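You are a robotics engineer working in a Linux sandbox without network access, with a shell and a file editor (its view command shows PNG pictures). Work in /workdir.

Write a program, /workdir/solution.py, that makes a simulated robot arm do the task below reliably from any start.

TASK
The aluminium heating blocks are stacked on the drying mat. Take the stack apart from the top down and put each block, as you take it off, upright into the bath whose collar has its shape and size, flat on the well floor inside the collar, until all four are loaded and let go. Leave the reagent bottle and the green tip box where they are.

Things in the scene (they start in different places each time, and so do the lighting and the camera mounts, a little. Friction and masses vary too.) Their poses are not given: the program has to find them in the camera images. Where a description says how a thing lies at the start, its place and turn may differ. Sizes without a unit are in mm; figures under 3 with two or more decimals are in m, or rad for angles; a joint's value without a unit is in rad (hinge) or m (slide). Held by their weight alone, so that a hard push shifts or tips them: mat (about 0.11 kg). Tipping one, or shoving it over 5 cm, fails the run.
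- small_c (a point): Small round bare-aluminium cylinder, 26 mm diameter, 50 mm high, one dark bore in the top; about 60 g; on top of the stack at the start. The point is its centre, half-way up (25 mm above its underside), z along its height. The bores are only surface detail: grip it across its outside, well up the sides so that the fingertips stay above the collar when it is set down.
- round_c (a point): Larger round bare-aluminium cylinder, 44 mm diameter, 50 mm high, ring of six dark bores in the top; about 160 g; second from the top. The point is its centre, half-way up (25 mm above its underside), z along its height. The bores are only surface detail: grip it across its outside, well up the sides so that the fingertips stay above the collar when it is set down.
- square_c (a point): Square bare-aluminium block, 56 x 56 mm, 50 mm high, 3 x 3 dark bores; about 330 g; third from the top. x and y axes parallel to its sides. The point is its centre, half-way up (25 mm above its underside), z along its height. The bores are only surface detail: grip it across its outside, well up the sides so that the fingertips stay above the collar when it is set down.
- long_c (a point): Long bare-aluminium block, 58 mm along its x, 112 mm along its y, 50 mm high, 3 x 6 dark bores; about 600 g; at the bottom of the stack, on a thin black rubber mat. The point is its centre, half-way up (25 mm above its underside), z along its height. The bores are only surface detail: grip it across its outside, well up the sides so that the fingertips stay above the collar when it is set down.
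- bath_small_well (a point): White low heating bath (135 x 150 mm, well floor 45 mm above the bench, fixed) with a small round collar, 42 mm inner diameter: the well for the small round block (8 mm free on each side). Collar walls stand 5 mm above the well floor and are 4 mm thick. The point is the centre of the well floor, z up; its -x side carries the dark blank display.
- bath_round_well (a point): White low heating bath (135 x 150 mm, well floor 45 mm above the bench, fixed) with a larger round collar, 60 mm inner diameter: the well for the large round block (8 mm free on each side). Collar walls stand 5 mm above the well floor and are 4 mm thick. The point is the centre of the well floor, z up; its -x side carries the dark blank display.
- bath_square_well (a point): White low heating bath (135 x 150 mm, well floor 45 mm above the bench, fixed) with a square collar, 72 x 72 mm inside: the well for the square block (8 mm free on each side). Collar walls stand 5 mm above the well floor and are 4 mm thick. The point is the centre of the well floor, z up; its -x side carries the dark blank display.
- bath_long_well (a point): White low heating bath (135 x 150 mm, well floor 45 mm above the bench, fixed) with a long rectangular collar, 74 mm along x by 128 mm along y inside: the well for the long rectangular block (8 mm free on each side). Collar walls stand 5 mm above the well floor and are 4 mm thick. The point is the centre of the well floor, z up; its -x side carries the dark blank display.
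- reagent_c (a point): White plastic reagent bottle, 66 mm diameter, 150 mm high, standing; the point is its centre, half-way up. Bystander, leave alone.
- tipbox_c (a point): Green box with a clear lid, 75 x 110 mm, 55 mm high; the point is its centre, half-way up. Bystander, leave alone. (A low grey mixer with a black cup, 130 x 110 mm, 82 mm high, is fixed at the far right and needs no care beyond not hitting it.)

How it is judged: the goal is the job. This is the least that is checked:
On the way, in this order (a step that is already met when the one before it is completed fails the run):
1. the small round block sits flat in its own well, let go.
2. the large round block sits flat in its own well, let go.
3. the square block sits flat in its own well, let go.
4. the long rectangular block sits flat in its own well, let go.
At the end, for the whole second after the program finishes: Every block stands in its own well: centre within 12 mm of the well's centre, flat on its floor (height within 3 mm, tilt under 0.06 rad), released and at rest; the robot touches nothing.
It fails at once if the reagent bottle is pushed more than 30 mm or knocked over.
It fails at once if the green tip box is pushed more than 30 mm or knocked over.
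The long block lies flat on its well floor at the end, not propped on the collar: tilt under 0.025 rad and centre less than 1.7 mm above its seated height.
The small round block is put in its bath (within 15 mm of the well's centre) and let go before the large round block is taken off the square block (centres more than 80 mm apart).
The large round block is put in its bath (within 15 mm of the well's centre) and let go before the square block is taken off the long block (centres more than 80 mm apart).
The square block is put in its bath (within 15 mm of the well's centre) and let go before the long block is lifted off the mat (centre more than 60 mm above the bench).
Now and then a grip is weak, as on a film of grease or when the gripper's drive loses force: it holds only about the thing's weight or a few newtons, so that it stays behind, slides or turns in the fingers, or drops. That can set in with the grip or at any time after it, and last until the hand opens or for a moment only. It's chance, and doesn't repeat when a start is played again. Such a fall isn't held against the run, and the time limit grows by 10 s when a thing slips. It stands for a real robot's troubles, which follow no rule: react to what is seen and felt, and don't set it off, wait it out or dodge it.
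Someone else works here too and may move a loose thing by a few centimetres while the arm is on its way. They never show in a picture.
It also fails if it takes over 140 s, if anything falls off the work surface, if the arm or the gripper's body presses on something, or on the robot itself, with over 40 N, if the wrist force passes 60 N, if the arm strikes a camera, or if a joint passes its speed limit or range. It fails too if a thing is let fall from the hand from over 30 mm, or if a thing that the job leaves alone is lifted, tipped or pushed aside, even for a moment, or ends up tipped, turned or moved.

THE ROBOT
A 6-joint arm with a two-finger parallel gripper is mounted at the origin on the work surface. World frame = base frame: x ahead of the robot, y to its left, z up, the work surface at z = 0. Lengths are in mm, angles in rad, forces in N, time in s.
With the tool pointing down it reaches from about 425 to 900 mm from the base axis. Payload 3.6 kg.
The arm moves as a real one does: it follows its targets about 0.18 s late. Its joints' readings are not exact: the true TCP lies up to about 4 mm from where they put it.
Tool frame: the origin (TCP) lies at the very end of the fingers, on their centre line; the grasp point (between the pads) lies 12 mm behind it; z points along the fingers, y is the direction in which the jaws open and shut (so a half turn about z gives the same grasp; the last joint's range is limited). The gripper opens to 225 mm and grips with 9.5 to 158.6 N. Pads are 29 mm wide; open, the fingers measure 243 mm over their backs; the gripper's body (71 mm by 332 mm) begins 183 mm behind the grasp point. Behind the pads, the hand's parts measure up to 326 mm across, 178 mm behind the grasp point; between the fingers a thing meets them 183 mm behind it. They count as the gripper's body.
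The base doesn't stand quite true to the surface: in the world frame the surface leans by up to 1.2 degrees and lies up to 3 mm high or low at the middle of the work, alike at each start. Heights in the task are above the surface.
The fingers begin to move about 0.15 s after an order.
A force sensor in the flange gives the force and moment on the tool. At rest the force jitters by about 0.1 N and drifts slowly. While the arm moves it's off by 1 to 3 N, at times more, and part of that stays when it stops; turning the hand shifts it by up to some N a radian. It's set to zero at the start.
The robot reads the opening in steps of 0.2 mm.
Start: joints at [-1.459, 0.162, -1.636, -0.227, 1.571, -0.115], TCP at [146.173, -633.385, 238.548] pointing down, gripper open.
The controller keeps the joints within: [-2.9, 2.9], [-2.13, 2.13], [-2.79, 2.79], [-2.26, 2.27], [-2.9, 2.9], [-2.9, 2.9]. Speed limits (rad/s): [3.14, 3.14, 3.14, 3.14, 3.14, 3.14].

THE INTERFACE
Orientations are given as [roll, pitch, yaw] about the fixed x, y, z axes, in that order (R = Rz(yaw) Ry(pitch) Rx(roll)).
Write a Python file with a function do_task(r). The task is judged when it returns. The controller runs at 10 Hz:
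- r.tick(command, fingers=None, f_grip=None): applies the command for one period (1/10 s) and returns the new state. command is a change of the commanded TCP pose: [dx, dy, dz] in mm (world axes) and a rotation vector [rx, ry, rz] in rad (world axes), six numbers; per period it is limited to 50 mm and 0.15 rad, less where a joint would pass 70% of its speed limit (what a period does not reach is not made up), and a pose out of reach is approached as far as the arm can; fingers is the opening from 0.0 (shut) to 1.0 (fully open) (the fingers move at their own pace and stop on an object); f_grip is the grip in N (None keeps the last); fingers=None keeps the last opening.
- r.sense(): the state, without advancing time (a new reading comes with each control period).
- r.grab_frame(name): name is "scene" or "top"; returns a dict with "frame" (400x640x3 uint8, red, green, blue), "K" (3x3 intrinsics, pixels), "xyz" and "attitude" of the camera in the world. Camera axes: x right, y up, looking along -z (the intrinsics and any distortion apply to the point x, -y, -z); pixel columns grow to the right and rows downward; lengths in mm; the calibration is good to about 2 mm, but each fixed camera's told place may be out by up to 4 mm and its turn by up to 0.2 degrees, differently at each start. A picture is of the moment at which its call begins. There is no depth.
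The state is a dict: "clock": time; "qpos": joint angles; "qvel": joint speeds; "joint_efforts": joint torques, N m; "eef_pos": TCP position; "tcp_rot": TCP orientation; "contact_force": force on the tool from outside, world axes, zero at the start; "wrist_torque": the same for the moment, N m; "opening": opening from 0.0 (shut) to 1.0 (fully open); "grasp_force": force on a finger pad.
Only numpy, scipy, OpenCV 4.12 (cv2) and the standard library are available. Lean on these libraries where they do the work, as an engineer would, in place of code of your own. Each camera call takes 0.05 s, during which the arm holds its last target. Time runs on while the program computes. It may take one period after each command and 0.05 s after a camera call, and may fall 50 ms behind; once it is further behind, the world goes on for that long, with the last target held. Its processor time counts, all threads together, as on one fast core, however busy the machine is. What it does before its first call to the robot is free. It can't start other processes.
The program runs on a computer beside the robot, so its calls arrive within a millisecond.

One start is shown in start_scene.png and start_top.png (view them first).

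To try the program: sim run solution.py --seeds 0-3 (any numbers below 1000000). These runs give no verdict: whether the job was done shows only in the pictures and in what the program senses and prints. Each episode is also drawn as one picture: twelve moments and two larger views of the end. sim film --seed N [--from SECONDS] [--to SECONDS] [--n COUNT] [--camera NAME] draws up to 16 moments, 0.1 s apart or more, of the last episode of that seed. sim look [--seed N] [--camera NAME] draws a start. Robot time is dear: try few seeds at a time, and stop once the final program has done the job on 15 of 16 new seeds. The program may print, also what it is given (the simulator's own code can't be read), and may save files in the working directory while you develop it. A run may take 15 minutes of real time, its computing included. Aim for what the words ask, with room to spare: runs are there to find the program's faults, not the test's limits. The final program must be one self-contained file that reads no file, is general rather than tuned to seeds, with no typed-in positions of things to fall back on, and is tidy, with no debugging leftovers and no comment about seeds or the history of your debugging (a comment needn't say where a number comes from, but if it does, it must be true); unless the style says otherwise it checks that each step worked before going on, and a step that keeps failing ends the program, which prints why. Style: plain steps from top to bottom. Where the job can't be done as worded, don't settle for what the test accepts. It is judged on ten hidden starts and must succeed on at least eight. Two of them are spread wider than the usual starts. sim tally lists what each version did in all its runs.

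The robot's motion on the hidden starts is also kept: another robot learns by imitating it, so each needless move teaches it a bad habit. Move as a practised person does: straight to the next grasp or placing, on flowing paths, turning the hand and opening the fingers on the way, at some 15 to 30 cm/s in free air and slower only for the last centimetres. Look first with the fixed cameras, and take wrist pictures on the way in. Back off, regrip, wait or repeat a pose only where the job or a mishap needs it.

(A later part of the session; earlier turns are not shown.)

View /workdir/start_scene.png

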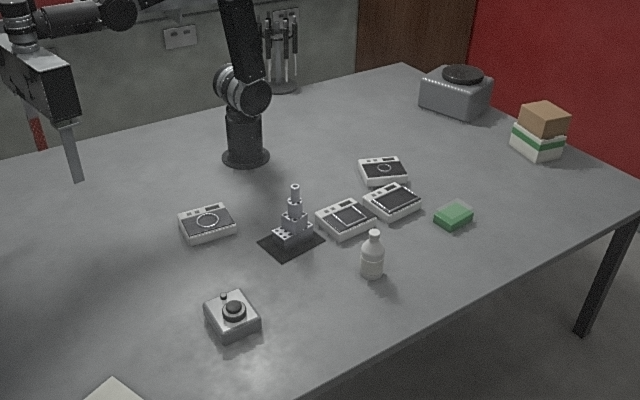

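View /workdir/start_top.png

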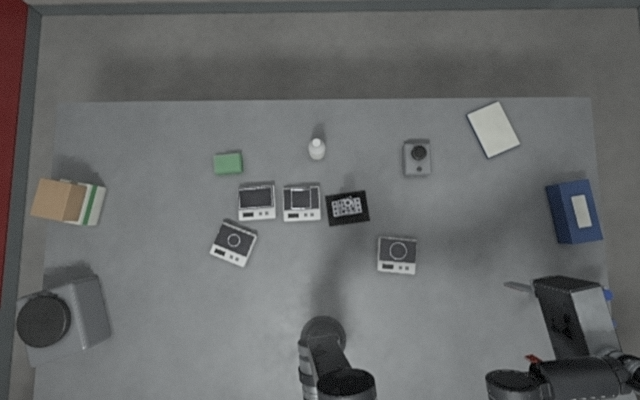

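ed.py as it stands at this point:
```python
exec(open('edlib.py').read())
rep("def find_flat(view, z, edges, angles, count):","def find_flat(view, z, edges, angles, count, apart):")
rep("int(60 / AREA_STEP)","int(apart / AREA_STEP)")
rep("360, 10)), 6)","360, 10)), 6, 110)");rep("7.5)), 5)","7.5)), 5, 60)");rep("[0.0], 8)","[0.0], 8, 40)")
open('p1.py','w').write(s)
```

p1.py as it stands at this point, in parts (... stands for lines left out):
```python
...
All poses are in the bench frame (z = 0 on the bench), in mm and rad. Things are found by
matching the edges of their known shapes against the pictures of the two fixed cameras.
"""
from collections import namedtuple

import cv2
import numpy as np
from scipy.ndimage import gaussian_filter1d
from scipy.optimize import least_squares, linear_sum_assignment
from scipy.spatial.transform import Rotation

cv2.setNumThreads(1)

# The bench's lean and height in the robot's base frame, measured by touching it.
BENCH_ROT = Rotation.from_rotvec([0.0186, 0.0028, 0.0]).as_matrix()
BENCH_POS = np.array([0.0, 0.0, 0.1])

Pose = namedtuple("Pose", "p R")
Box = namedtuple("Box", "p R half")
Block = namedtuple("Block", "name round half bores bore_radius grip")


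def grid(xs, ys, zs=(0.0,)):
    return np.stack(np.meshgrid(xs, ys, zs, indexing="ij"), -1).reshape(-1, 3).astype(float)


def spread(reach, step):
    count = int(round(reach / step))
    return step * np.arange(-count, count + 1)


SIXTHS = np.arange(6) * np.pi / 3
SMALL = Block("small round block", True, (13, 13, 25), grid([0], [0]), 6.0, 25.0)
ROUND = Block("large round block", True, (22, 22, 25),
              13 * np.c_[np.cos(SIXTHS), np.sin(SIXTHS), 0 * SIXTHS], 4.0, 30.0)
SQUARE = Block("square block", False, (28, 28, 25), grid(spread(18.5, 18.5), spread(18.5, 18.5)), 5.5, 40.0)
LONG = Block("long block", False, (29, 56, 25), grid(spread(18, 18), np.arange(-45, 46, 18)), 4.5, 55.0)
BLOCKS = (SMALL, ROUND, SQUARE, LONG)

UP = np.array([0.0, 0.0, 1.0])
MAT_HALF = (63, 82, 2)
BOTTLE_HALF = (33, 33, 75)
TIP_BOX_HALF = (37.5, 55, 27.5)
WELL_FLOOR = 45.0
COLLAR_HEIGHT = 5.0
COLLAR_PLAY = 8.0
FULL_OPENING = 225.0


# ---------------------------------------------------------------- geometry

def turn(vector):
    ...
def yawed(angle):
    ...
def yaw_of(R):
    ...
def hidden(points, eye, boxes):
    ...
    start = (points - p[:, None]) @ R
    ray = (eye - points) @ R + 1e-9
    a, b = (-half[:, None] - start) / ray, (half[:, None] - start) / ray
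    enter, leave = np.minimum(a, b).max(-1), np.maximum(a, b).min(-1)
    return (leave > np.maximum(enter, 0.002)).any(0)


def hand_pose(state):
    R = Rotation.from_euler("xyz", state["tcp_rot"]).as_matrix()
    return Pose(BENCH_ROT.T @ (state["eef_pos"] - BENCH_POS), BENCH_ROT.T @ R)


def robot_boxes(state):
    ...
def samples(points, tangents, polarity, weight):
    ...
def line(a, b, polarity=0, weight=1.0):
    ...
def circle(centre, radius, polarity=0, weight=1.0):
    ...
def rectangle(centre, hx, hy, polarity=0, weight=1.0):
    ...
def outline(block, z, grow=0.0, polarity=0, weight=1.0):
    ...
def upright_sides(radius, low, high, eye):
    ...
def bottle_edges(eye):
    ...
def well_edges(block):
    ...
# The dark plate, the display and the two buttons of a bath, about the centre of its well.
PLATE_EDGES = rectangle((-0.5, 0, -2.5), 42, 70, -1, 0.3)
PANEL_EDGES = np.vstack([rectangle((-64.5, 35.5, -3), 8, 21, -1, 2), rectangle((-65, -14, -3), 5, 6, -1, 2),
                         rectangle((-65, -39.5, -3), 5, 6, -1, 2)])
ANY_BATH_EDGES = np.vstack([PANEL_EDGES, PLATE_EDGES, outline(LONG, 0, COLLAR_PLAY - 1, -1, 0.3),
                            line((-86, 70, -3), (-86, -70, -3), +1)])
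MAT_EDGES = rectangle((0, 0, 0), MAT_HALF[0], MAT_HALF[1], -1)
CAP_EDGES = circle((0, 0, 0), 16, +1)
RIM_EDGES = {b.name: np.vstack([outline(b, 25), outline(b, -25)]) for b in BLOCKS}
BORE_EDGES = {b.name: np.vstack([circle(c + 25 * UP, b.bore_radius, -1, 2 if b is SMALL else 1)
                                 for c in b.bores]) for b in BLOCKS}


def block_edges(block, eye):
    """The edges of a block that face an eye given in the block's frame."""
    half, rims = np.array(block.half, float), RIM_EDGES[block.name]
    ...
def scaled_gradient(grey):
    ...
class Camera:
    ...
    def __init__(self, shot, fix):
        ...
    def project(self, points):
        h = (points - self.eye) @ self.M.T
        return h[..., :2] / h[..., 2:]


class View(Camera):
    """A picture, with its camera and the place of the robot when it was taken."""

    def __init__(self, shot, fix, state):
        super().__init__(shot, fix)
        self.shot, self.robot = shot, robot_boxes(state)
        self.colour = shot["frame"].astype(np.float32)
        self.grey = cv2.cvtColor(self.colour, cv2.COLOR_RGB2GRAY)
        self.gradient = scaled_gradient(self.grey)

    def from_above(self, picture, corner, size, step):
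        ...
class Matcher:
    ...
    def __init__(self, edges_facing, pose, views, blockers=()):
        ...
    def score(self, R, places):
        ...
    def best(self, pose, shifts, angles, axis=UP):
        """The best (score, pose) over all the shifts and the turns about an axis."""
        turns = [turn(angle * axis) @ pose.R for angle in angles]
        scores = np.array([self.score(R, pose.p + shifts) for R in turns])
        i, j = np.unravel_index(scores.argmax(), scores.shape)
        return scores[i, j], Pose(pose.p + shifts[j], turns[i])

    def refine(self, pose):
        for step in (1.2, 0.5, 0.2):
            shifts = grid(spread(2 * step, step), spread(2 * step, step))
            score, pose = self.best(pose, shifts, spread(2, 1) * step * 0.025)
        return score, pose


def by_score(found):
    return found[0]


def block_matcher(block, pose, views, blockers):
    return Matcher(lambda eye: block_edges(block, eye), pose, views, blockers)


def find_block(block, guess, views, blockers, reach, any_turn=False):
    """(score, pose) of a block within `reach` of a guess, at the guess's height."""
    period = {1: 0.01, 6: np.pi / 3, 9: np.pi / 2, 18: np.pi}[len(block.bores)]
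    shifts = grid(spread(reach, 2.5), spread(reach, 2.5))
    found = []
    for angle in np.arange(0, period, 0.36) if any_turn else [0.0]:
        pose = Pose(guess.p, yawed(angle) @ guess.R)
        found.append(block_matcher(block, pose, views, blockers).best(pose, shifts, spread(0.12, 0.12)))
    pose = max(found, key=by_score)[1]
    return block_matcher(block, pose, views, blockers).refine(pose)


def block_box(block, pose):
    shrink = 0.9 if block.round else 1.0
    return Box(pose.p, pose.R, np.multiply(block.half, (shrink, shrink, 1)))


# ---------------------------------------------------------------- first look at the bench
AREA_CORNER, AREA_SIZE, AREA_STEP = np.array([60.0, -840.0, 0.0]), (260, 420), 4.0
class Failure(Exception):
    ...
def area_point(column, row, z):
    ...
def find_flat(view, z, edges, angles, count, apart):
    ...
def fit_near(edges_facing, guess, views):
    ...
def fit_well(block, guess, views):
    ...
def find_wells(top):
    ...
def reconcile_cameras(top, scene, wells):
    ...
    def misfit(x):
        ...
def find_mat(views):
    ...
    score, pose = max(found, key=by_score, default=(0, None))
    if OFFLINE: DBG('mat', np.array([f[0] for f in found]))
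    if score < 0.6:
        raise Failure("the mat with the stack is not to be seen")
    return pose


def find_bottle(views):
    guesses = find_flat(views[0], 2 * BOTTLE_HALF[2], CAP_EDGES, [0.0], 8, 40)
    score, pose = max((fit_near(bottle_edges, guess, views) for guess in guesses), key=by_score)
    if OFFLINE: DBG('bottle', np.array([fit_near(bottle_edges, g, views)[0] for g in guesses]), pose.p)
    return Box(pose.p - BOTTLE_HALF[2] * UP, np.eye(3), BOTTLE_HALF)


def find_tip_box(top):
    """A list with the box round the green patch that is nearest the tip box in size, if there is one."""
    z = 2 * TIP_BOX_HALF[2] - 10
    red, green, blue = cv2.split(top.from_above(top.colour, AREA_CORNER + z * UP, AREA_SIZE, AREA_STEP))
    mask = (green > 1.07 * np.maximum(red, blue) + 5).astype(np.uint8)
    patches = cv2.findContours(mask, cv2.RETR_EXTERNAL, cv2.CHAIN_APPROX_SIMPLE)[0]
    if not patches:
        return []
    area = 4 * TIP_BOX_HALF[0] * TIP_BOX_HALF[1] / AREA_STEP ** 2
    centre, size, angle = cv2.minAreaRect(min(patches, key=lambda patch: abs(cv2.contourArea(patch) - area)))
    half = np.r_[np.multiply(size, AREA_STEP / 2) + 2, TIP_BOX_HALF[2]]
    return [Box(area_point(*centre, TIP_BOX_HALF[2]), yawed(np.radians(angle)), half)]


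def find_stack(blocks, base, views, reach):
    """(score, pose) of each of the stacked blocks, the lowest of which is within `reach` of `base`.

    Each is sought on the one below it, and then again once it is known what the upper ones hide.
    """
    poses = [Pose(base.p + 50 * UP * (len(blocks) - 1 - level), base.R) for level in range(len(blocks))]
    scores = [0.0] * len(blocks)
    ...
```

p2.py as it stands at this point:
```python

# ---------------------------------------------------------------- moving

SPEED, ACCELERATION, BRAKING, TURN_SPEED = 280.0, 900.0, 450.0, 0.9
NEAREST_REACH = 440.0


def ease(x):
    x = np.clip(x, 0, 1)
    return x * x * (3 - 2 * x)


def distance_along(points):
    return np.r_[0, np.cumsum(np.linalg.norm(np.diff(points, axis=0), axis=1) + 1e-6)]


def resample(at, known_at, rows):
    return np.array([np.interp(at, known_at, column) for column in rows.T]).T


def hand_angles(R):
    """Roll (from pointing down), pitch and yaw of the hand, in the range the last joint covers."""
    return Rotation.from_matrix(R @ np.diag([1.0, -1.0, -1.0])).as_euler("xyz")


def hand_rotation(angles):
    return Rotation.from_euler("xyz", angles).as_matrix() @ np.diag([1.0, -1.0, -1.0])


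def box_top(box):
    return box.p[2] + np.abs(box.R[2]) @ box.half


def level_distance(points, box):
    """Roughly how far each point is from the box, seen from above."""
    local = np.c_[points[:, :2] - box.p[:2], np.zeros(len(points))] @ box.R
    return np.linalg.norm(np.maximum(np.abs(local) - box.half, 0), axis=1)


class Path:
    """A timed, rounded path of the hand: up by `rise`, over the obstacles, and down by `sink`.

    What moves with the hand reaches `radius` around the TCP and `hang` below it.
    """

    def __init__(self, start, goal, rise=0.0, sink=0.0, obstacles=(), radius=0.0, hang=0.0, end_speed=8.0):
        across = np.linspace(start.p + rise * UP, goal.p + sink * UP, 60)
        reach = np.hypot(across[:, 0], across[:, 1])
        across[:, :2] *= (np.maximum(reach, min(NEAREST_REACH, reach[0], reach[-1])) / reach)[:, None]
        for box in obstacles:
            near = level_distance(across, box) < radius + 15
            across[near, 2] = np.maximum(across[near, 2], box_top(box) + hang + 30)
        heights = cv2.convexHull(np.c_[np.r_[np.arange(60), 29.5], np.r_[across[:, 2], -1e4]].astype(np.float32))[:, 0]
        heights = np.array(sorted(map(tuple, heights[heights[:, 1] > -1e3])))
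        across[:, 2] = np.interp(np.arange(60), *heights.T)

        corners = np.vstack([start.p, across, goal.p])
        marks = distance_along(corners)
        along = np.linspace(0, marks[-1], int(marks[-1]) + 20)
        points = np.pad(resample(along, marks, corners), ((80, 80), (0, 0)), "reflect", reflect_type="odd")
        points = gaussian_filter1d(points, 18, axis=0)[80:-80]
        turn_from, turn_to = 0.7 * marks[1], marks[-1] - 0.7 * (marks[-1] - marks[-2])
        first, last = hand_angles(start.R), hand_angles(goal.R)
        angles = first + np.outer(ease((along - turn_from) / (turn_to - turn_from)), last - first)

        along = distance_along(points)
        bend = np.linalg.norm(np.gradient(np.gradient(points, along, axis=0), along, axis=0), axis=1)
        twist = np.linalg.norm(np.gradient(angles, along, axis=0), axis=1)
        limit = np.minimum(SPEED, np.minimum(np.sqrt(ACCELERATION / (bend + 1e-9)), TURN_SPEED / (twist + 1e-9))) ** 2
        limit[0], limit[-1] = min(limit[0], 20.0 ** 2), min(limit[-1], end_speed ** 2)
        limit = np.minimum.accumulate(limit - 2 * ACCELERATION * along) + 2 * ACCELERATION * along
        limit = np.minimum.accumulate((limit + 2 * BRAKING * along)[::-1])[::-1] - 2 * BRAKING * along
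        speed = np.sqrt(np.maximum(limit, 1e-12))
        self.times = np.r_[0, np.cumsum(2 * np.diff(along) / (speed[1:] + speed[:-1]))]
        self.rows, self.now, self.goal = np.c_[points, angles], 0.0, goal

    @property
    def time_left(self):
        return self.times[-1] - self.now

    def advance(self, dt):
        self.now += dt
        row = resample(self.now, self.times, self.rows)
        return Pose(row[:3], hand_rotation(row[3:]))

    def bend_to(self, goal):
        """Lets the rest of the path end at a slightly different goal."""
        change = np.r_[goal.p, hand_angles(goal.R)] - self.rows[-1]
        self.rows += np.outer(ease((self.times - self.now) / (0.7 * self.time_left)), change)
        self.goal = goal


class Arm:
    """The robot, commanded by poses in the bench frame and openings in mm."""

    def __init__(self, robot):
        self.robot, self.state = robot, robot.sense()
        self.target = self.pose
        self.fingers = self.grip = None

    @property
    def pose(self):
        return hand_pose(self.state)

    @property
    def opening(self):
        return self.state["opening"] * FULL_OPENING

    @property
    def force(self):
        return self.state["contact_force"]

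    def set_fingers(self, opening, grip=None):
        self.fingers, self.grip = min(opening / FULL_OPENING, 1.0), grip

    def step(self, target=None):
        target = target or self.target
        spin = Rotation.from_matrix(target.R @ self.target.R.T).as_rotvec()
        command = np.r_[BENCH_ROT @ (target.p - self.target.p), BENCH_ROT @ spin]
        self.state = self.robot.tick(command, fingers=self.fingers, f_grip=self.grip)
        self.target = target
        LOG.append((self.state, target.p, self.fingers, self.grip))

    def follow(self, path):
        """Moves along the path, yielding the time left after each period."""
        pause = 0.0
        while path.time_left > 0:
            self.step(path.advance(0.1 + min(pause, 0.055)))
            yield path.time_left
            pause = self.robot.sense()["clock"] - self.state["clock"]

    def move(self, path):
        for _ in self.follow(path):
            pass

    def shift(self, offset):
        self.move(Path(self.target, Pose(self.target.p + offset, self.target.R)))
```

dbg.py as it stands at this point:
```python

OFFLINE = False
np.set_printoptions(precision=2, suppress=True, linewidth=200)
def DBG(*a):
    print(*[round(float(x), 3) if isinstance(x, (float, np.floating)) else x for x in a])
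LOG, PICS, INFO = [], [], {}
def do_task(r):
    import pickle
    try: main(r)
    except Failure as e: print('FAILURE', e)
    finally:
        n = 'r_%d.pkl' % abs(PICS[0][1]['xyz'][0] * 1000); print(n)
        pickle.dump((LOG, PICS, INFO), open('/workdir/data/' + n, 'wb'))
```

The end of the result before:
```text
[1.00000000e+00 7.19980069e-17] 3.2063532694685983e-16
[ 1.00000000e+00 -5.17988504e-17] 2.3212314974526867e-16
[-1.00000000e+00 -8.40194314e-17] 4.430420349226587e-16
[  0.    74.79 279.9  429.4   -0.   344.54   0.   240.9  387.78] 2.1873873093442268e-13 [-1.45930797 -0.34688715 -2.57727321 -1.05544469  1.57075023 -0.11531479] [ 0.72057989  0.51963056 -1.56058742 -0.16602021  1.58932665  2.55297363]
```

```bash
cd /workdir; cat > ed.py <<'E'
exec(open('edlib.py').read())
rep('"name round half bores bore_radius grip"','"name round half bores bore_radius weight grip"')
rep("6.0, 25.0)","6.0, 0.6, 15.0)");rep("4.0, 30.0)","4.0, 1.6, 15.0)");rep("5.5, 40.0)","5.5, 3.2, 18.0)");rep("4.5, 55.0)","4.5, 5.9, 19.0)")
between("def hand_pose","# ------",'''def box_top(box):
    return box.p[2] + np.abs(box.R[2]) @ box.half


def box_distance(points, box):
    return np.linalg.norm(np.maximum(np.abs((points - box.p) @ box.R) - box.half, 0), axis=-1)


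def level_distance(points, box):
    """Roughly how far each point is from the box, seen from above."""
    return box_distance(points * (1, 1, 0) + box.p[2] * UP, box)


def block_box(block, pose):
    shrink = 0.9 if block.round else 1.0
    return Box(pose.p, pose.R, np.multiply(block.half, (shrink, shrink, 1)))


def half_height(block, R):
    """How far a block turned by R reaches below its centre."""
    if block.round:
        return block.half[0] * np.hypot(*R[2, :2]) + block.half[2] * abs(R[2, 2])
    return np.abs(R[2]) @ block.half


def compose(outer, inner):
    return Pose(outer.p + outer.R @ inner.p, outer.R @ inner.R)


def relative(outer, pose):
    return Pose((pose.p - outer.p) @ outer.R, outer.R.T @ pose.R)


def moved(pose, offset):
    return Pose(pose.p + offset, pose.R)


# ---------------------------------------------------------------- the robot's shape

FULL_OPENING = 225.0
DOWN = np.diag([1.0, -1.0, -1.0])
SHOULDER, SIDE_STEP, UPPER_ARM, FOREARM, WRIST, TOOL = 279.9, 74.8, 429.4, 344.5, 240.9, 387.8


def hand_pose(state):
    R = Rotation.from_euler("xyz", state["tcp_rot"]).as_matrix()
    return Pose(BENCH_ROT.T @ (state["eef_pos"] - BENCH_POS), BENCH_ROT.T @ R)


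def reachable(hand):
    """Whether the arm can take this hand pose with its joints well inside their ranges."""
    x, y, z = hand.p - TOOL * hand.R[:, 2]
    out = np.sqrt(max(x * x + y * y - SIDE_STEP ** 2, 1))
    base = np.arctan2(y, x) - np.arctan2(SIDE_STEP, out)
    pitch, _, spin = Rotation.from_matrix(yawed(-base) @ hand.R @ DOWN).as_euler("YXZ")
    out, up = out - WRIST * np.cos(pitch), z - SHOULDER + WRIST * np.sin(pitch)
    elbow = np.arccos(np.clip((out ** 2 + up ** 2 - UPPER_ARM ** 2 - FOREARM ** 2) / (2 * UPPER_ARM * FOREARM), -1, 1))
    shoulder = np.arctan2(out, up) - np.arctan2(FOREARM * np.sin(elbow), UPPER_ARM + FOREARM * np.cos(elbow))
    wrist = pitch + np.pi / 2 - shoulder - elbow
    return 0.4 < elbow < 2.72 and abs(wrist) < 1.7 and abs(spin) < 2.8 and abs(yaw_of(hand.R)) < 3 and out > 80


def robot_boxes(hand, opening):
    """Boxes round the fingers, the gripper's body and the arm."""
    p, R = hand
    boxes = [Box(p + R @ [0, side * (opening / 2 + 4.5), -95], R, (17.5, 7, 98)) for side in (-1, 1)]
    boxes.append(Box(p + R @ [0, 0, -260], R, (42, 172, 74)))
    reach = np.hypot(*p[:2])
    plane = yawed(np.arctan2(p[1], p[0]) - SIDE_STEP / reach)
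    boxes.append(Box(plane @ [reach / 2, 30, p[2] / 2 + 520], plane, (reach / 2 + 70, 115, 190)))
    return boxes


def hand_fits(hand, opening, obstacles):
    """Whether the fingers and the gripper's body are clear of the bench and the obstacles."""
    sides = np.outer([-1, 1], opening / 2 + np.array([0, 9])).ravel()
    fingers = grid([-14.5, 0, 14.5], sides, np.arange(0, -190, -15)) @ hand.R.T + hand.p
    body = grid([-36, 0, 36], spread(168, 24), np.arange(-190, -340, -35)) @ hand.R.T + hand.p
    return fingers[:, 2].min() > 2 and body[:, 2].min() > 30 and all(
        box_distance(fingers, box).min() > 2 and box_distance(body, box).min() > 20 for box in obstacles)


''')
rep("COLLAR_PLAY = 8.0\nFULL_OPENING = 225.0","COLLAR_PLAY = 8.0")
rep("shot, fix, state):","shot, fix, robot):");rep("shot, robot_boxes(state)","shot, robot")
between("    def best(","    def refine",'''    def best(self, pose, shifts, angles=(0.0,), axis=UP, cost=0.0):
        """The best (score, pose) over the shifts, each with its cost, and the turns about an axis."""
        turns = [turn(angle * axis) @ pose.R for angle in sorted(angles, key=abs)]
        scores = np.array([self.score(R, pose.p + shifts) for R in turns]) - cost - 1e-6 * np.abs(shifts).sum(1)
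        i, j = np.unravel_index(scores.argmax(), scores.shape)
        return scores[i, j], Pose(pose.p + shifts[j], turns[i])

''')
i=s.rindex("def block_box");j=s.index("# ------",i);s=s[:i]+s[j:]
rep("CAP_EDGES = circle((0, 0, 0), 16, +1)\n","CAP_EDGES = circle((0, 0, 0), 16, +1)\nCUP_EDGES = circle((0, 0, 0), 30, -1)\n")
between("def find_bottle","def find_tip_box",'''def find_bottle(views):
    """A list with the box round the bottle, if it is to be seen."""
    guesses = find_flat(views[0], 2 * BOTTLE_HALF[2], CAP_EDGES, [0.0], 6, 40)
    score, pose = max((fit_near(bottle_edges, guess, views) for guess in guesses), key=by_score)
    return [Box(pose.p - BOTTLE_HALF[2] * UP, np.eye(3), BOTTLE_HALF)] if score > 0.45 else []


def follow_bottle(box, views):
    """The box round the bottle, wherever near its last place it now stands."""
    cap = Pose(box.p + BOTTLE_HALF[2] * UP, box.R)
    score, pose = Matcher(bottle_edges, cap, views).best(cap, grid(spread(70, 2.5), spread(70, 2.5)))
    return box._replace(p=box.p + pose.p - cap.p) if score > 0.55 else box


def find_mixer(views):
    """A list with a roomy box round the mixer, found by its black cup."""
    guesses = find_flat(views[0], 70, CUP_EDGES, [0.0], 3, 60)
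    score, pose = max((fit_near(lambda eye: CUP_EDGES, guess, views) for guess in guesses), key=by_score)
    if OFFLINE: DBG('mixer', np.array([fit_near(lambda eye: CUP_EDGES, g, views)[0] for g in guesses]), pose.p)
    return [Box(np.r_[pose.p[:2], MIXER_HALF[2]], np.eye(3), MIXER_HALF)] if score > 0.45 else []


''')
rep("TIP_BOX_HALF = (37.5, 55, 27.5)","TIP_BOX_HALF = (37.5, 55, 27.5)\nMIXER_HALF = (85, 70, 41)")
s+='''
def lying_attitudes(block):
    """The ways a block can rest other than upright, each with the turn after which it looks the same."""
    ways = [(turn([np.pi, 0, 0]), 0.01 if block.round else np.pi), (turn([np.pi / 2, 0, 0]), 2 * np.pi)]
    if block is LONG:
        ways.append((turn([0, np.pi / 2, 0]), 2 * np.pi))
    if block is ROUND:
        ways.append((turn([np.pi / 2, 0, 0]) @ yawed(np.pi / 6), 2 * np.pi))
    return ways


def fit_freely(block, pose, views, blockers):
    """(score, pose) of a block that may be propped up at any height and slant near `pose`."""
    for step in (2.0, 2.0, 1.2, 0.6):
        matcher, line_of_steps = block_matcher(block, pose, views, blockers), spread(2 * step, step)
        for axis in np.eye(3):
            score, pose = matcher.best(pose, grid(*[line_of_steps] * 3), 0.05 * line_of_steps, axis)
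    return score, pose


def changed_places(views, earlier, near, known, count):
    """The places near a point where most new edges have appeared in both cameras, away from known things."""
    places = grid(spread(400, 6), spread(400, 6), [25, 70]) + near * (1, 1, 0)
    change = np.exp(-np.linalg.norm(places - near, axis=1) / 600)
    for view, old in zip(views, earlier):
        new = np.minimum(np.linalg.norm(view.gradient - old.gradient, axis=2), np.linalg.norm(view.gradient, axis=2))
        new = cv2.GaussianBlur(np.maximum(new - 0.3, 0), (0, 0), 4)
        change *= map_coordinates(new, view.project(places).T[::-1], order=1)
        change *= np.where(hidden(places, view.eye, view.robot + old.robot + known), 0.15, 1)
    found = []
    for _ in range(count):
        found.append(places[change.argmax()])
        change[np.linalg.norm((places - found[-1])[:, :2], axis=1) < 35] = 0
    return found


def find_fallen(block, places, views, obstacles):
    """(score, pose) of a block that has come to rest in any attitude near one of the places."""
    upright = (np.eye(3), same_after(block))
    reach = 12 + block.half[1] / 2
    shifts, found = grid(spread(reach, 3), spread(reach, 3)), []
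    for place in places:
        floors = {0} | {round(box_top(box)) for box in obstacles if level_distance(place, box) < 20}
        for floor in floors:
            blockers = [box for box in obstacles if box_top(box) > floor + 10]
            if any(level_distance(place, box._replace(half=np.subtract(box.half, 15))) == 0 for box in blockers):
                continue
            for R, period in [upright] + lying_attitudes(block):
                for angle in np.arange(0, period, 0.36):
                    pose = Pose(np.r_[place[:2], floor + half_height(block, R)], yawed(angle) @ R)
                    matcher = block_matcher(block, pose, views, blockers)
                    found.append(matcher.best(pose, shifts, (-0.09, 0.09)) + (blockers,))
    fits = []
    for _, pose, blockers in sorted(found, key=by_score)[-8:]:
        fits.append(block_matcher(block, pose, views, blockers).refine(pose))
        score, pose = fit_freely(block, pose, views, blockers)
        fits.append((score - 0.04, pose))
    return max(fits, key=by_score, default=(0, None))

'''
rep("import gaussian_filter1d","import gaussian_filter1d, map_coordinates")
rep("    period = {1: 0.01, 6: np.pi / 3, 9: np.pi / 2, 18: np.pi}[len(block.bores)]\n","")
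rep("np.arange(0, period, 0.36) if any_turn","np.arange(0, same_after(block), 0.36) if any_turn")
rep("def find_block(",'''def same_after(block):
    """The turn about its axis after which a block and its bores look the same."""
    return {1: 0.01, 6: np.pi / 3, 9: np.pi / 2, 18: np.pi}[len(block.bores)]


def find_block(''')
open('p1.py','w').write(s)
s=open('p2.py').read()
between("def box_top","class Path","")
rep("R @ np.diag([1.0, -1.0, -1.0])","R @ DOWN");rep("@ np.diag([1.0, -1.0, -1.0])","@ DOWN")
rep("280.0, 900.0, 450.0, 0.9","250.0, 650.0, 450.0, 0.9")
rep('of the hand, in the range the last joint covers.','of the hand.')
rep("hang=0.0, end_speed=8.0):","hang=0.0):");rep("end_speed ** 2","8.0 ** 2")
rep("box_top(box) + hang + 30","box_top(box) + hang + 35")
between("    def shift(",None,'''    def wait(self, periods):
        for _ in range(periods):
            self.step()

    def rise(self, height):
        self.move(Path(self.target, moved(self.target, height * UP)))

''')
open('p2.py','w').write(s)
E
python3 ed.py
cat > p3.py <<'E'

# ---------------------------------------------------------------- what is where

class Bench:
    """What the cameras have shown of the things on the bench."""

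    def __init__(self, arm):
        self.arm = arm
        self.fixes = {"top": np.zeros(6), "scene": np.zeros(6)}
        self.hand_offset = np.zeros(3)      # where the cameras see the hand, less where the joints put it
        views = self.look("top", "scene")
        wells = find_wells(views[0])
        self.fixes = reconcile_cameras(*views, wells)
        views = [View(view.shot, fix, view.robot) for view, fix in zip(views, self.fixes.values())]
        self.first_views = views
        self.wells = {b.name: fit_well(b, wells[b.name], views)[1] for b in BLOCKS}
        mat = find_mat(views)
        self.fixtures = [Box(p + R @ (-18.5, 0, -WELL_FLOOR / 2), R, BATH_HALF) for p, R in self.wells.values()]
        self.fixtures += [Box(mat.p - MAT_HALF[2] * UP, mat.R, MAT_HALF)] + find_mixer(views)
        self.bottles, self.tip_boxes = find_bottle(views), find_tip_box(views[0])
        self.stacked = list(BLOCKS)
        self.poses = {name: pose for name, (_, pose) in find_stack(BLOCKS, moved(mat, 25 * UP), views, 35).items()}
        INFO.update(fixes=self.fixes, wells={k: tuple(v) for k, v in self.wells.items()})

    @property
    def hand(self):
        return moved(self.arm.pose, self.hand_offset)

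    def look(self, *cameras):
        robot = robot_boxes(self.hand, self.arm.opening)
        return [View(self.arm.robot.grab_frame(name), self.fixes[name], robot) for name in cameras]

    def other_blocks(self, block):
        return [block_box(b, self.poses[b.name]) for b in BLOCKS if b is not block]

    def blockers(self, block):
        return self.other_blocks(block) + self.bottles

    def obstacles(self, block):
        return self.blockers(block) + self.fixtures + self.tip_boxes

    def is_stacked(self, block):
        return any(b is block for b in self.stacked)

    def unstack(self, block):
        self.stacked = [b for b in self.stacked if b is not block]

    def still_there(self, block, views):
        """Refreshes a block's pose; False if it is no longer where it was last seen."""
        last, blockers = self.poses[block.name], self.blockers(block)
        matcher = block_matcher(block, last, views, blockers)
        if matcher.weight < 2.5 * block.half[1]:
            DBG('  hidden', matcher.weight)
            return True
        score, pose = find_block(block, last, views, blockers, 7.5, block is ROUND and last.R[2, 2] > 0.99)
        elsewhere = matcher.best(last, grid(spread(60, 2.5), spread(60, 2.5)))[0]
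        DBG('  still', score, elsewhere, pose.p - last.p, matcher.weight, v=not (score < 0.2 or elsewhere > score + 0.04))
        if score < 0.2 or elsewhere > score + 0.04:
            return False
        self.poses[block.name] = pose
        return True

    def find_nearby(self, block, views):
        """Seeks a block that has been pushed along, alone or with those under it."""
        last = self.poses[block.name]
        found = [find_block(block, last, views, self.bottles, 70, last.R[2, 2] > 0.99)]
        if self.is_stacked(block):
            stack = find_stack(self.stacked, self.poses[LONG.name], views, 70)
            self.poses.update({name: pose for name, (_, pose) in stack.items() if name != block.name})
            found.append((stack[block.name][0] + 0.03, stack[block.name][1]))
        score, pose = max(found, key=by_score)
        DBG('  NEARBY', [(round(float(f[0]), 2), f[1].p - last.p) for f in found])
        if score > SURE_MATCH:
            self.poses[block.name] = pose
        return score > SURE_MATCH

    def find_anywhere(self, block, near, views):
        """Seeks a fallen block where the bench has changed since the first look."""
        self.tip_boxes = find_tip_box(views[0]) or self.tip_boxes
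        places = changed_places(views, self.first_views, near, self.other_blocks(block), 3)
        score, pose = find_fallen(block, places, views, self.obstacles(block))
        DBG('  ANYWHERE', places, score, pose and pose.p, pose and pose.R[:, 2])
        if score > 0.25:
            self.poses[block.name] = pose
        return score > 0.25


# ---------------------------------------------------------------- choosing a grasp

# hold: the hand's pose in the block's frame; rest: the block's pose once put down.
Plan = namedtuple("Plan", "hold width opening rest release")
GRIP_DEPTH = 10.0       # fingertips below the block's centre
SURE_MATCH = 0.33


def squared_up(block, pose):
    """A round block's pose without the meaningless turn about its own axis: its x axis is level."""
    if not block.round:
        return pose
    z = pose.R[:, 2]
    x = np.cross(UP, z) if abs(z[2]) < 0.9999 else np.cross((0, 1, 0), z)
    x /= np.linalg.norm(x)
    return Pose(pose.p, np.c_[x, np.cross(z, x), z])


def plan_transfer(arm, bench, block):
    """The grasp and the set-down that fit among the obstacles with the least turning and tilting of the hand.

    A block on its side is taken with the hand tilted one way and stood up by tilting it the other way.
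    One that is upside down is first laid on its side.
    """
    pose, well = squared_up(block, bench.poses[block.name]), bench.wells[block.name]
    upside_down = pose.R[2, 2] < -0.5
    spins = [yawed(angle) for angle in np.linspace(0, 2 * np.pi, 24 if block.round else 4, endpoint=False)]
    seats = [Pose(well.p + 25 * UP, well.R @ spin) for spin in spins[::2 if block is LONG else 1]]
    if block.round:
        seats = [Pose(seat.p, spin) for seat, spin in zip(seats, spins)]
    if upside_down:
        tilts = [-135, 135]
    else:
        tilts = [0] if pose.R[2, 2] > 0.99 else [0, -30, 30, -45, 45, -60, 60]

    def awkwardness(R, place):
        sight = (bench.first_views[1].eye - place)[:2]
        hiding = abs(R[:2, 1] @ sight) / np.linalg.norm(sight) - (0.45 if block.round else 0.85)
        return 10 * (1 + R[2, 2]) + 10 * abs(R[2, 1]) + 3 * max(hiding, 0)

    options = []
    for spin in spins:
        width = 2 * (block.half[0] if block.round else np.abs(spin[:, 1]) @ block.half)
        for tilt in np.radians(tilts):
            hold = spin @ turn([0, tilt, 0]) @ DOWN
            take = pose.R @ hold
            if take[2, 2] > -0.45 or abs(take[2, 1]) > 0.6:
                continue
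            if upside_down:
                lying = yawed(yaw_of(take)) @ turn([0, -np.sign(tilt) * np.pi / 2, 0]) @ spin.T
                lying = min((lying, yawed(np.pi) @ lying), key=lambda R: -(R @ hold)[:, 1] @ take[:, 1])
                seats = [Pose(pose.p + (half_height(block, lying) - half_height(block, pose.R)) * UP, lying)]
            cost = abs(yaw_of(take) - yaw_of(arm.target.R)) + awkwardness(take, pose.p) + width / 25
            for rest in seats:
                put = rest.R @ hold
                options.append((cost + 1.2 * abs(yaw_of(put) - yaw_of(take)) + awkwardness(put, rest.p),
                                hold, width, rest))
    options.sort(key=by_score)

    obstacles = bench.obstacles(block)

    def widest_opening(hand, width):
        if not reachable(hand) or not reachable(moved(hand, 70 * UP)):
            return None
        return next((width + gap for gap in (40, 24, 12) if hand_fits(hand, width + gap, obstacles)
                     and hand_fits(hand, width + gap / 3, obstacles)), None)

    for depth in (GRIP_DEPTH, 0, -10):
        openings = {}
        for _, R, width, rest in options:
            hold = Pose(depth * R[:, 2], R)
            if R.tobytes() not in openings:
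                openings[R.tobytes()] = widest_opening(compose(pose, hold), width)
            opening = openings[R.tobytes()]
            release = opening and widest_opening(moved(compose(rest, hold), -COLLAR_HEIGHT * UP), width)
            if release:
                return Plan(hold, width, opening, rest, release)
    raise Failure(f"there is no room to take hold of the {block.name}")


# ---------------------------------------------------------------- the steps

def reach_for(arm, bench, block, plan):
    """Brings the open fingers round the block, watching it on the way. False if it has been moved."""
    planned = squared_up(block, bench.poses[block.name])

    def grasp():
        seen = bench.poses[block.name]
        upright_round = block.round and abs(seen.R[2, 2]) > 0.9
        seen = Pose(seen.p, planned.R) if upright_round else squared_up(block, seen)
        return moved(compose(seen, plan.hold), -bench.hand_offset)

    obstacles = bench.obstacles(block) + [block_box(block, planned)]
    path = Path(arm.target, grasp(), 0, 65, obstacles, max(plan.opening, arm.opening) / 2 + 10)
    clear_height = max([box_top(box) for box in obstacles if level_distance(arm.pose.p, box) < 70], default=0)
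    free_force = arm.force[2]
    for period, time_left in enumerate(arm.follow(path)):
        if arm.pose.p[2] > clear_height or time_left < 1.2:
            arm.set_fingers(plan.opening, block.grip)
        if arm.force[2] - free_force > 15:
            DBG('  BUMP', arm.force)
            arm.step(moved(arm.pose, 5 * UP))
            arm.rise(50)
            return False
        if 0.3 < time_left < 1.6 and period % 2:
            if not bench.still_there(block, bench.look("scene")):
                return False
            path.bend_to(grasp())
    return True


def take_hold(arm, bench, block, plan):
    """Closes the fingers; returns the block's pose in the hand, or None if it is not between them."""
    arm.set_fingers(0, block.grip)
    for period in range(15):
        before = arm.opening
        arm.step()
        if arm.state["grasp_force"] > 0.6 * block.grip or (period > 2 and before - arm.opening < 0.5):
            break
    if abs(arm.opening - plan.width) > 3:
        arm.wait(3)
    if abs(arm.opening - plan.width) > 7:
        DBG('  BAD GRIP', arm.opening)
        return None

    # The jaws have centred the block, so where it is now seen along them tells where the hand is seen.
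    views, hand = bench.look("scene", "top"), bench.hand
    held = relative(hand, bench.poses[block.name])
    held = Pose(held.p * (1, 0, 1), held.R if block.round else plan.hold.R.T)
    guess = compose(hand, held)
    shifts = grid(spread(7, 0.5), spread(7, 0.5))
    score, seen = block_matcher(block, guess, views, bench.blockers(block)).best(
        guess, shifts, spread(0.2, 0.1) if block is ROUND else [0], cost=0.001 * (shifts ** 2).sum(1))
    DBG('  grip', arm.opening, score, held.p, (seen.p - guess.p) @ hand.R, hand_angles(hand.R))
    if score > 0.18:
        bench.hand_offset += hand.R[:, 1] * (hand.R[:, 1] @ (seen.p - guess.p))
        held = relative(bench.hand, seen if abs(guess.R[2, 2]) > 0.99 else Pose(seen.p, guess.R))
    bench.poses[block.name] = compose(bench.hand, held)
    bench.bottles = [follow_bottle(box, views) for box in bench.bottles]
    return held


def sight_held(bench, block, held, views):
    """Looks at the block in the hand: (its pose in the hand if it has slipped, else None; its level offset)."""
    hand = bench.hand
    guess = compose(hand, held)
    matcher = block_matcher(block, guess, views, bench.blockers(block))
    shifts = grid(spread(6, 0.6), spread(6, 0.6))
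    firm, seen = matcher.best(guess, shifts, cost=0.002 * (shifts ** 2).sum(1))
    slides = grid(spread(8, 2), spread(2, 2), np.arange(-32, 7, 2))
    slipped, pose = matcher.best(guess, slides @ yawed(yaw_of(hand.R)).T, spread(0.45, 0.15), hand.R[:, 1],
                                 cost=0.0005 * slides[:, 0] ** 2 + 0.002 * slides[:, 1] ** 2)
    DBG('  held', firm, seen.p - guess.p, slipped, pose.p - guess.p, Rotation.from_matrix(pose.R @ guess.R.T).magnitude(), v=slipped <= max(firm + 0.05, 0.25))
    if slipped > max(firm + 0.05, 0.25):
        slides = grid(spread(2, 0.5), [0], spread(2, 0.5)) @ hand.R.T
        return relative(hand, matcher.best(pose, slides, spread(0.1, 0.05), hand.R[:, 1])[1]), np.zeros(3)
    return None, (seen.p - guess.p) * (firm > 0.2)


def carry_and_lower(arm, bench, block, plan, held):
    """Carries the block to its place and lowers it until it stands. False if it is lost on the way."""
    put, axis_when_taken = plan.rest.R @ plan.hold.R, plan.hold.R[2]

    def seat():
        """The hand's pose with the block standing in its place, allowing for how it now sits in the fingers."""
        swing = np.arcsin(np.cross(held.R[:, 2], axis_when_taken)[1])
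        R = put @ turn([0, swing if abs(swing) > 0.08 else 0, 0])
        return Pose(plan.rest.p - R @ held.p - bench.hand_offset, R)

    def lost():
        return arm.opening < gripped - 3

    gripped, empty_force = min(arm.opening, plan.width), arm.rest_force
    doubt = 0.0 if bench.is_stacked(block) else 4.0       # how unsure the block's height in the hand is
    tilted = axis_when_taken[2] > -0.95
    path = Path(arm.target, moved(seat(), (3.5 + doubt) * UP), 55, 45, bench.obstacles(block),
                np.hypot(*block.half[:2]) + (40 if tilted else 10), 50 if tilted else 25 + held.p[2])
    for period, time_left in enumerate(arm.follow(path)):
        if lost():
            return False
        if time_left < 0.6 and arm.force[2] - empty_force > 8:
            break
        if 0.2 < time_left < 1.5 and period % 2 or (time_left > 1.5 and period % 4 == 3):
            slipped, _ = sight_held(bench, block, held, bench.look("scene"))
            if slipped:
                held, doubt = slipped, 3.0
                path.bend_to(moved(seat(), (3.5 + doubt) * UP))

    slipped, offset = sight_held(bench, block, held, bench.look("scene"))
    if slipped:
        held, doubt = slipped, 3.0
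    goal = moved(seat(), -offset)
    DBG('  lower', offset)
    height, hanging = arm.target.p[2] - goal.p[2], []
    while arm.pose.p[2] - goal.p[2] > -1 - doubt and height > -8 - doubt and not lost():
        hanging.append(arm.force[2])
        if arm.force[2] - empty_force > 6 or (len(hanging) > 3 and arm.force[2] - np.median(hanging) > block.weight + 2):
            break
        height = max(height, 3.5) if len(hanging) == 1 else height
        height -= 0.8
        arm.step(moved(goal, height * UP))
    DBG('  touch', arm.pose.p[2] - goal.p[2], np.array(hanging[-8:]) - empty_force)
    if lost():
        return False
    bench.poses[block.name] = Pose(plan.rest.p, goal.R @ held.R if block.round else plan.rest.R)
    return True


def let_go(arm, plan):
    arm.set_fingers(plan.release)
    arm.step(Pose(np.r_[arm.target.p[:2], arm.pose.p[2]], arm.target.R))
    for _ in range(10):
        if arm.opening > plan.width + 2:
            return
        arm.step()
    raise Failure("the fingers do not open")


def is_seated(bench, block, views):
    """Whether the block is seen standing upright inside its collar."""
    well = bench.wells[block.name]
    score, pose = find_block(block, moved(well, 25 * UP), views, bench.blockers(block), 15, block is ROUND)
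    offset, twist = (pose.p - well.p)[:2] @ well.R[:2, :2], abs(yaw_of(well.R.T @ pose.R))
    spill = np.linalg.norm(offset) if block.round else max(np.abs(offset) + twist * np.array(block.half[1::-1]))
    DBG('  SEATED?', block.name, score, offset, spill)
    if score < 0.25 or spill > COLLAR_PLAY + 0.5:
        return False
    bench.poses[block.name] = pose
    return True


def clear_the_view(arm, bench, block, place):
    """Moves the hand the shortest way to where both cameras can see the bench around a place."""
    around = grid(spread(120, 40), spread(120, 40), [25]) + place * (1, 1, 0)
    bearing = np.arctan2(place[1], place[0])
    spots = [Pose(yawed(angle) @ (560, 0, 260), hand_rotation([0, 0, np.clip(yaw_of(arm.target.R), angle - 2.6, angle + 2.4)]))
             for angle in np.clip(bearing + spread(1.2, 0.15), -1.35, 1.35)]

    def cost(spot):
        covered = sum(hidden(around, view.eye, robot_boxes(spot, arm.opening)).mean() for view in bench.first_views)
        return covered + np.linalg.norm(spot.p - arm.target.p) / 3000

    spot = min(spots, key=cost)
    if cost(spot) < cost(arm.target):
        arm.move(Path(arm.target, spot, 30, 0, bench.obstacles(block), arm.opening / 2 + 10))
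    arm.wait(3)


def find_again(arm, bench, block, near):
    """Finds a block that is not where it should be: close by if possible, otherwise anywhere near `near`."""
    arm.wait(3)
    if bench.is_stacked(block) and bench.find_nearby(block, bench.look("top", "scene")):
        return
    for _ in range(3):
        clear_the_view(arm, bench, block, near)
        views = bench.look("top", "scene")
        if bench.is_stacked(block) and bench.find_nearby(block, views):
            return
        if bench.find_anywhere(block, near, views):
            bench.unstack(block)
            return
        near = arm.pose.p
    raise Failure(f"the {block.name} is nowhere to be seen")


def stands_in_well(bench, block):
    pose, well = bench.poses[block.name], bench.wells[block.name]
    return (pose.R[2, 2] > 0.9999 and np.linalg.norm(pose.p - well.p - 25 * UP) < 12
            and is_seated(bench, block, bench.look("top", "scene")))


def load(arm, bench, block):
    """Takes one block to its well, starting over after a mishap."""
    for _ in range(7):
        plan = plan_transfer(arm, bench, block)
        last_seen = bench.poses[block.name].p
        if reach_for(arm, bench, block, plan):
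            held = take_hold(arm, bench, block, plan)
            if held is None:
                arm.set_fingers(plan.opening)
                arm.wait(4)
                arm.rise(60)
            elif carry_and_lower(arm, bench, block, plan, held):
                let_go(arm, plan)
                bench.unstack(block)
                if is_seated(bench, block, bench.look("scene", "top")):
                    return
                last_seen = plan.rest.p
                arm.rise(60)
            else:
                DBG('  LOST', arm.pose.p)
                last_seen = arm.pose.p
                arm.set_fingers(plan.opening)
        find_again(arm, bench, block, last_seen)
        if stands_in_well(bench, block):
            return
    raise Failure(f"the {block.name} could not be seated in its well")


def do_task(r):
    arm = Arm(r)
    try:
        bench = Bench(arm)
        for block in BLOCKS:
            load(arm, bench, block)
        arm.rise(70)
        arm.wait(2)
        print("All four blocks are in their wells.")
    except Failure as reason:
        print(f"Stopped: {reason}.")
E
cat > ed.py <<'E'
exec(open('edlib.py').read())
rep("WELL_FLOOR = 45.0","BATH_HALF = (67.5, 75, 22.5)\nWELL_FLOOR = 45.0");open('p1.py','w').write(s)
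s=open('p2.py').read()
rep("        self.fingers = self.grip = None","        self.fingers = self.grip = None\n        self.rest_force = 0.0       # the upward force reading when the hand was last still and empty")
rep("        self.target = target\n","""        if target is self.target and self.state["grasp_force"] < 0.1:
            self.rest_force = self.force[2]
        self.target = target
""")
open('p2.py','w').write(s)
E
python3 ed.py
cat > dbg.py <<'E'

OFFLINE = False
np.set_printoptions(precision=2, suppress=True, linewidth=200)
LOG, PICS, INFO = [], [], {'txt': []}
def DBG(*a, v=False):
    t = ('%.2f ' % LOG[-1][0]['clock'] if LOG else '') + ' '.join(str(round(float(x), 2) if isinstance(x, (float, np.floating)) else x) for x in a)
    INFO['txt'].append(t)
    if not v: print(t)
main = do_task
class Rec:
    def __init__(s, r): s.r = r; s.sense = r.sense
    def tick(s, c, fingers=None, f_grip=None): return s.r.tick(c, fingers=fingers, f_grip=f_grip)
    def grab_frame(s, n):
        st = s.r.sense(); f = s.r.grab_frame(n); PICS.append((n, f, st)); return f
def do_task(r):
    import pickle
    try: main(Rec(r))
    finally:
        n = 'r_%d.pkl' % abs(PICS[0][1]['xyz'][0] * 1000); print(n)
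        pickle.dump((LOG, PICS, INFO), open('/workdir/data/' + n, 'wb'))
E
cat > t3.py <<'E'
import pickle,time
exec(''.join(open(f).read() for f in('p1.py','p2.py','p3.py','dbg.py')));OFFLINE=True
_D=DBG;DBG=lambda *a,**k:_D(*a) if a[0]=='mixer' else 0
class Fake:
    def __init__(s,d):s.d=d
    def sense(s):return s.d['s']
    def grab_frame(s,n):return s.d[n][0]
for i in range(24):
    a=Arm(Fake(pickle.load(open(f'data/s{i}.pkl','rb'))));b=Bench(a);o=[];t=time.time()
    for k in BLOCKS:
        p=plan_transfer(a,b,k);h=compose(squared_up(k,b.poses[k.name]),p.hold);a.target=compose(p.rest,p.hold);b.poses[k.name]=p.rest
        o+=[yaw_of(h.R),yaw_of(a.target.R),p.opening-p.width]
    print('     ',i,np.array(o),round(time.time()-t,2))
E
python3 t3.py | paste - -
```

```text
mixer [0.71 0.29 0.33] [ 742. -390.   70.]	      0 [-0.79 -0.79 40.   -0.79 -0.79 40.   -0.29  0.19 40.    1.23  1.19 40.  ] 0.02
mixer [0.63 0.56 0.25] [ 743.8 -387.3   70. ]	      1 [-0.79 -0.79 40.   -0.79 -0.79 40.   -1.51 -1.64 40.   -1.72 -1.2  40.  ] 0.02
mixer [0.7  0.45 0.31] [ 742.2 -387.7   70. ]	      2 [-1.05 -1.05 40.   -1.05 -1.05 40.   -0.13 -0.34 40.   -1.52 -1.89 40.  ] 0.02
mixer [0.71 0.46 0.33] [ 740.5 -390.5   70. ]	      3 [-0.79 -0.79 40.   -0.79 -0.79 40.   -0.35 -0.26 40.    1.11  1.65 40.  ] 0.02
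mixer [0.62 0.42 0.31] [ 739.  -390.5   70. ]	      4 [-1.05 -1.05 40.   -1.05 -1.05 40.   -1.15 -0.26 40.   -1.19 -1.91 40.  ] 0.02
mixer [0.65 0.42 0.19] [ 742.7 -391.1   70. ]	      5 [-1.05 -1.05 40.   -1.05 -1.05 40.   -0.22 -0.36 40.   -1.57 -1.73 40.  ] 0.02
mixer [0.64 0.27 0.25] [ 742.5 -391.5   70. ]	      6 [-1.05 -1.05 40.   -1.05 -1.05 40.   -1.37 -1.7  40.   -1.34 -1.67 40.  ] 0.02
mixer [0.69 0.36 0.32] [ 735.5 -388.6   70. ]	      7 [-0.79 -0.79 40.   -0.79 -0.79 40.   -1.08 -1.31 40.   -1.09 -1.78 40.  ] 0.02
mixer [0.69 0.3  0.3 ] [ 740.5 -390.    70. ]	      8 [-0.79 -0.79 40.   -0.79 -0.79 40.    0.03 -0.11 40.   -1.6  -1.34 40.  ] 0.02
mixer [0.7  0.48 0.33] [ 746.7 -389.4   70. ]	      9 [-1.05 -1.05 40.   -1.05 -1.05 40.   -1.21 -1.22 40.   -1.08 -1.34 40.  ] 0.02
mixer [0.62 0.44 0.26] [ 743.3 -388.    70. ]	      10 [-0.79 -0.79 40.   -0.79 -0.79 40.   -1.2  -1.28 40.   -1.28 -1.85 40.  ] 0.02
mixer [0.63 0.3  0.28] [ 738.9 -392.2   70. ]	      11 [-0.79 -0.79 40.   -0.79 -0.79 40.   -0.39 -0.29 40.    1.21  1.19 40.  ] 0.02
mixer [0.69 0.36 0.22] [ 739.5 -383.8   70. ]	      12 [-0.79 -0.79 40.   -0.79 -0.79 40.   -0.13 -0.31 40.   -1.81 -1.83 40.  ] 0.02
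mixer [0.72 0.36 0.34] [ 742.2 -388.2   70. ]	      13 [-1.05 -1.05 40.   -1.05 -1.05 40.   -0.22 -0.39 40.   -1.59 -1.75 40.  ] 0.02
mixer [0.74 0.42 0.41] [ 737.3 -384.7   70. ]	      14 [-0.79 -0.79 40.   -0.79 -0.79 40.   -0.24  0.18 40.    1.56  1.87 40.  ] 0.02
mixer [0.61 0.47 0.22] [ 736.7 -383.5   70. ]	      15 [-0.79 -0.79 40.   -0.79 -0.79 40.   -0.75 -0.12 40.   -0.89 -1.93 40.  ] 0.02
mixer [0.7  0.24 0.41] [ 738.  -388.5   70. ]	      16 [-0.79 -0.79 40.   -0.79 -0.79 40.   -0.39  0.29 40.    1.05  1.44 40.  ] 0.02
mixer [0.68 0.38 0.31] [ 740.3 -387.8   70. ]	      17 [-0.79 -0.79 40.   -0.79 -0.79 40.   -0.27  0.1  40.    1.13  1.48 40.  ] 0.02
mixer [0.53 0.3  0.37] [ 743.3 -387.8   70. ]	      18 [-1.05 -1.05 40.   -0.79 -0.79 40.   -1.15 -1.51 40.   -1.33 -1.91 40.  ] 0.02
mixer [0.67 0.46 0.25] [ 737.7 -384.    70. ]	      19 [-0.79 -0.79 40.   -0.79 -0.79 40.   -1.36 -1.54 40.   -1.37 -1.92 40.  ] 0.02
mixer [0.67 0.32 0.33] [ 738.3 -388.2   70. ]	      20 [-0.79 -0.79 40.   -0.79 -0.79 40.   -0.27  0.39 40.    1.42  1.59 40.  ] 0.02
mixer [0.69 0.38 0.35] [ 737.3 -383.3   70. ]	      21 [-0.79 -0.79 40.   -0.79 -0.79 40.   -0.14 -0.3  40.   -1.56 -1.89 40.  ] 0.02
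mixer [0.7  0.43 0.41] [ 738.3 -389.    70. ]	      22 [-0.79 -0.79 40.   -0.79 -0.79 40.   -1.48 -1.29 40.   -1.5  -1.44 40.  ] 0.02
mixer [0.7  0.47 0.37] [ 735.3 -387.3   70. ]	      23 [-1.05 -1.05 40.   -1.05 -1.05 40.   -1.53 -1.79 40.   -1.67 -1.87 40.  ] 0.02
```

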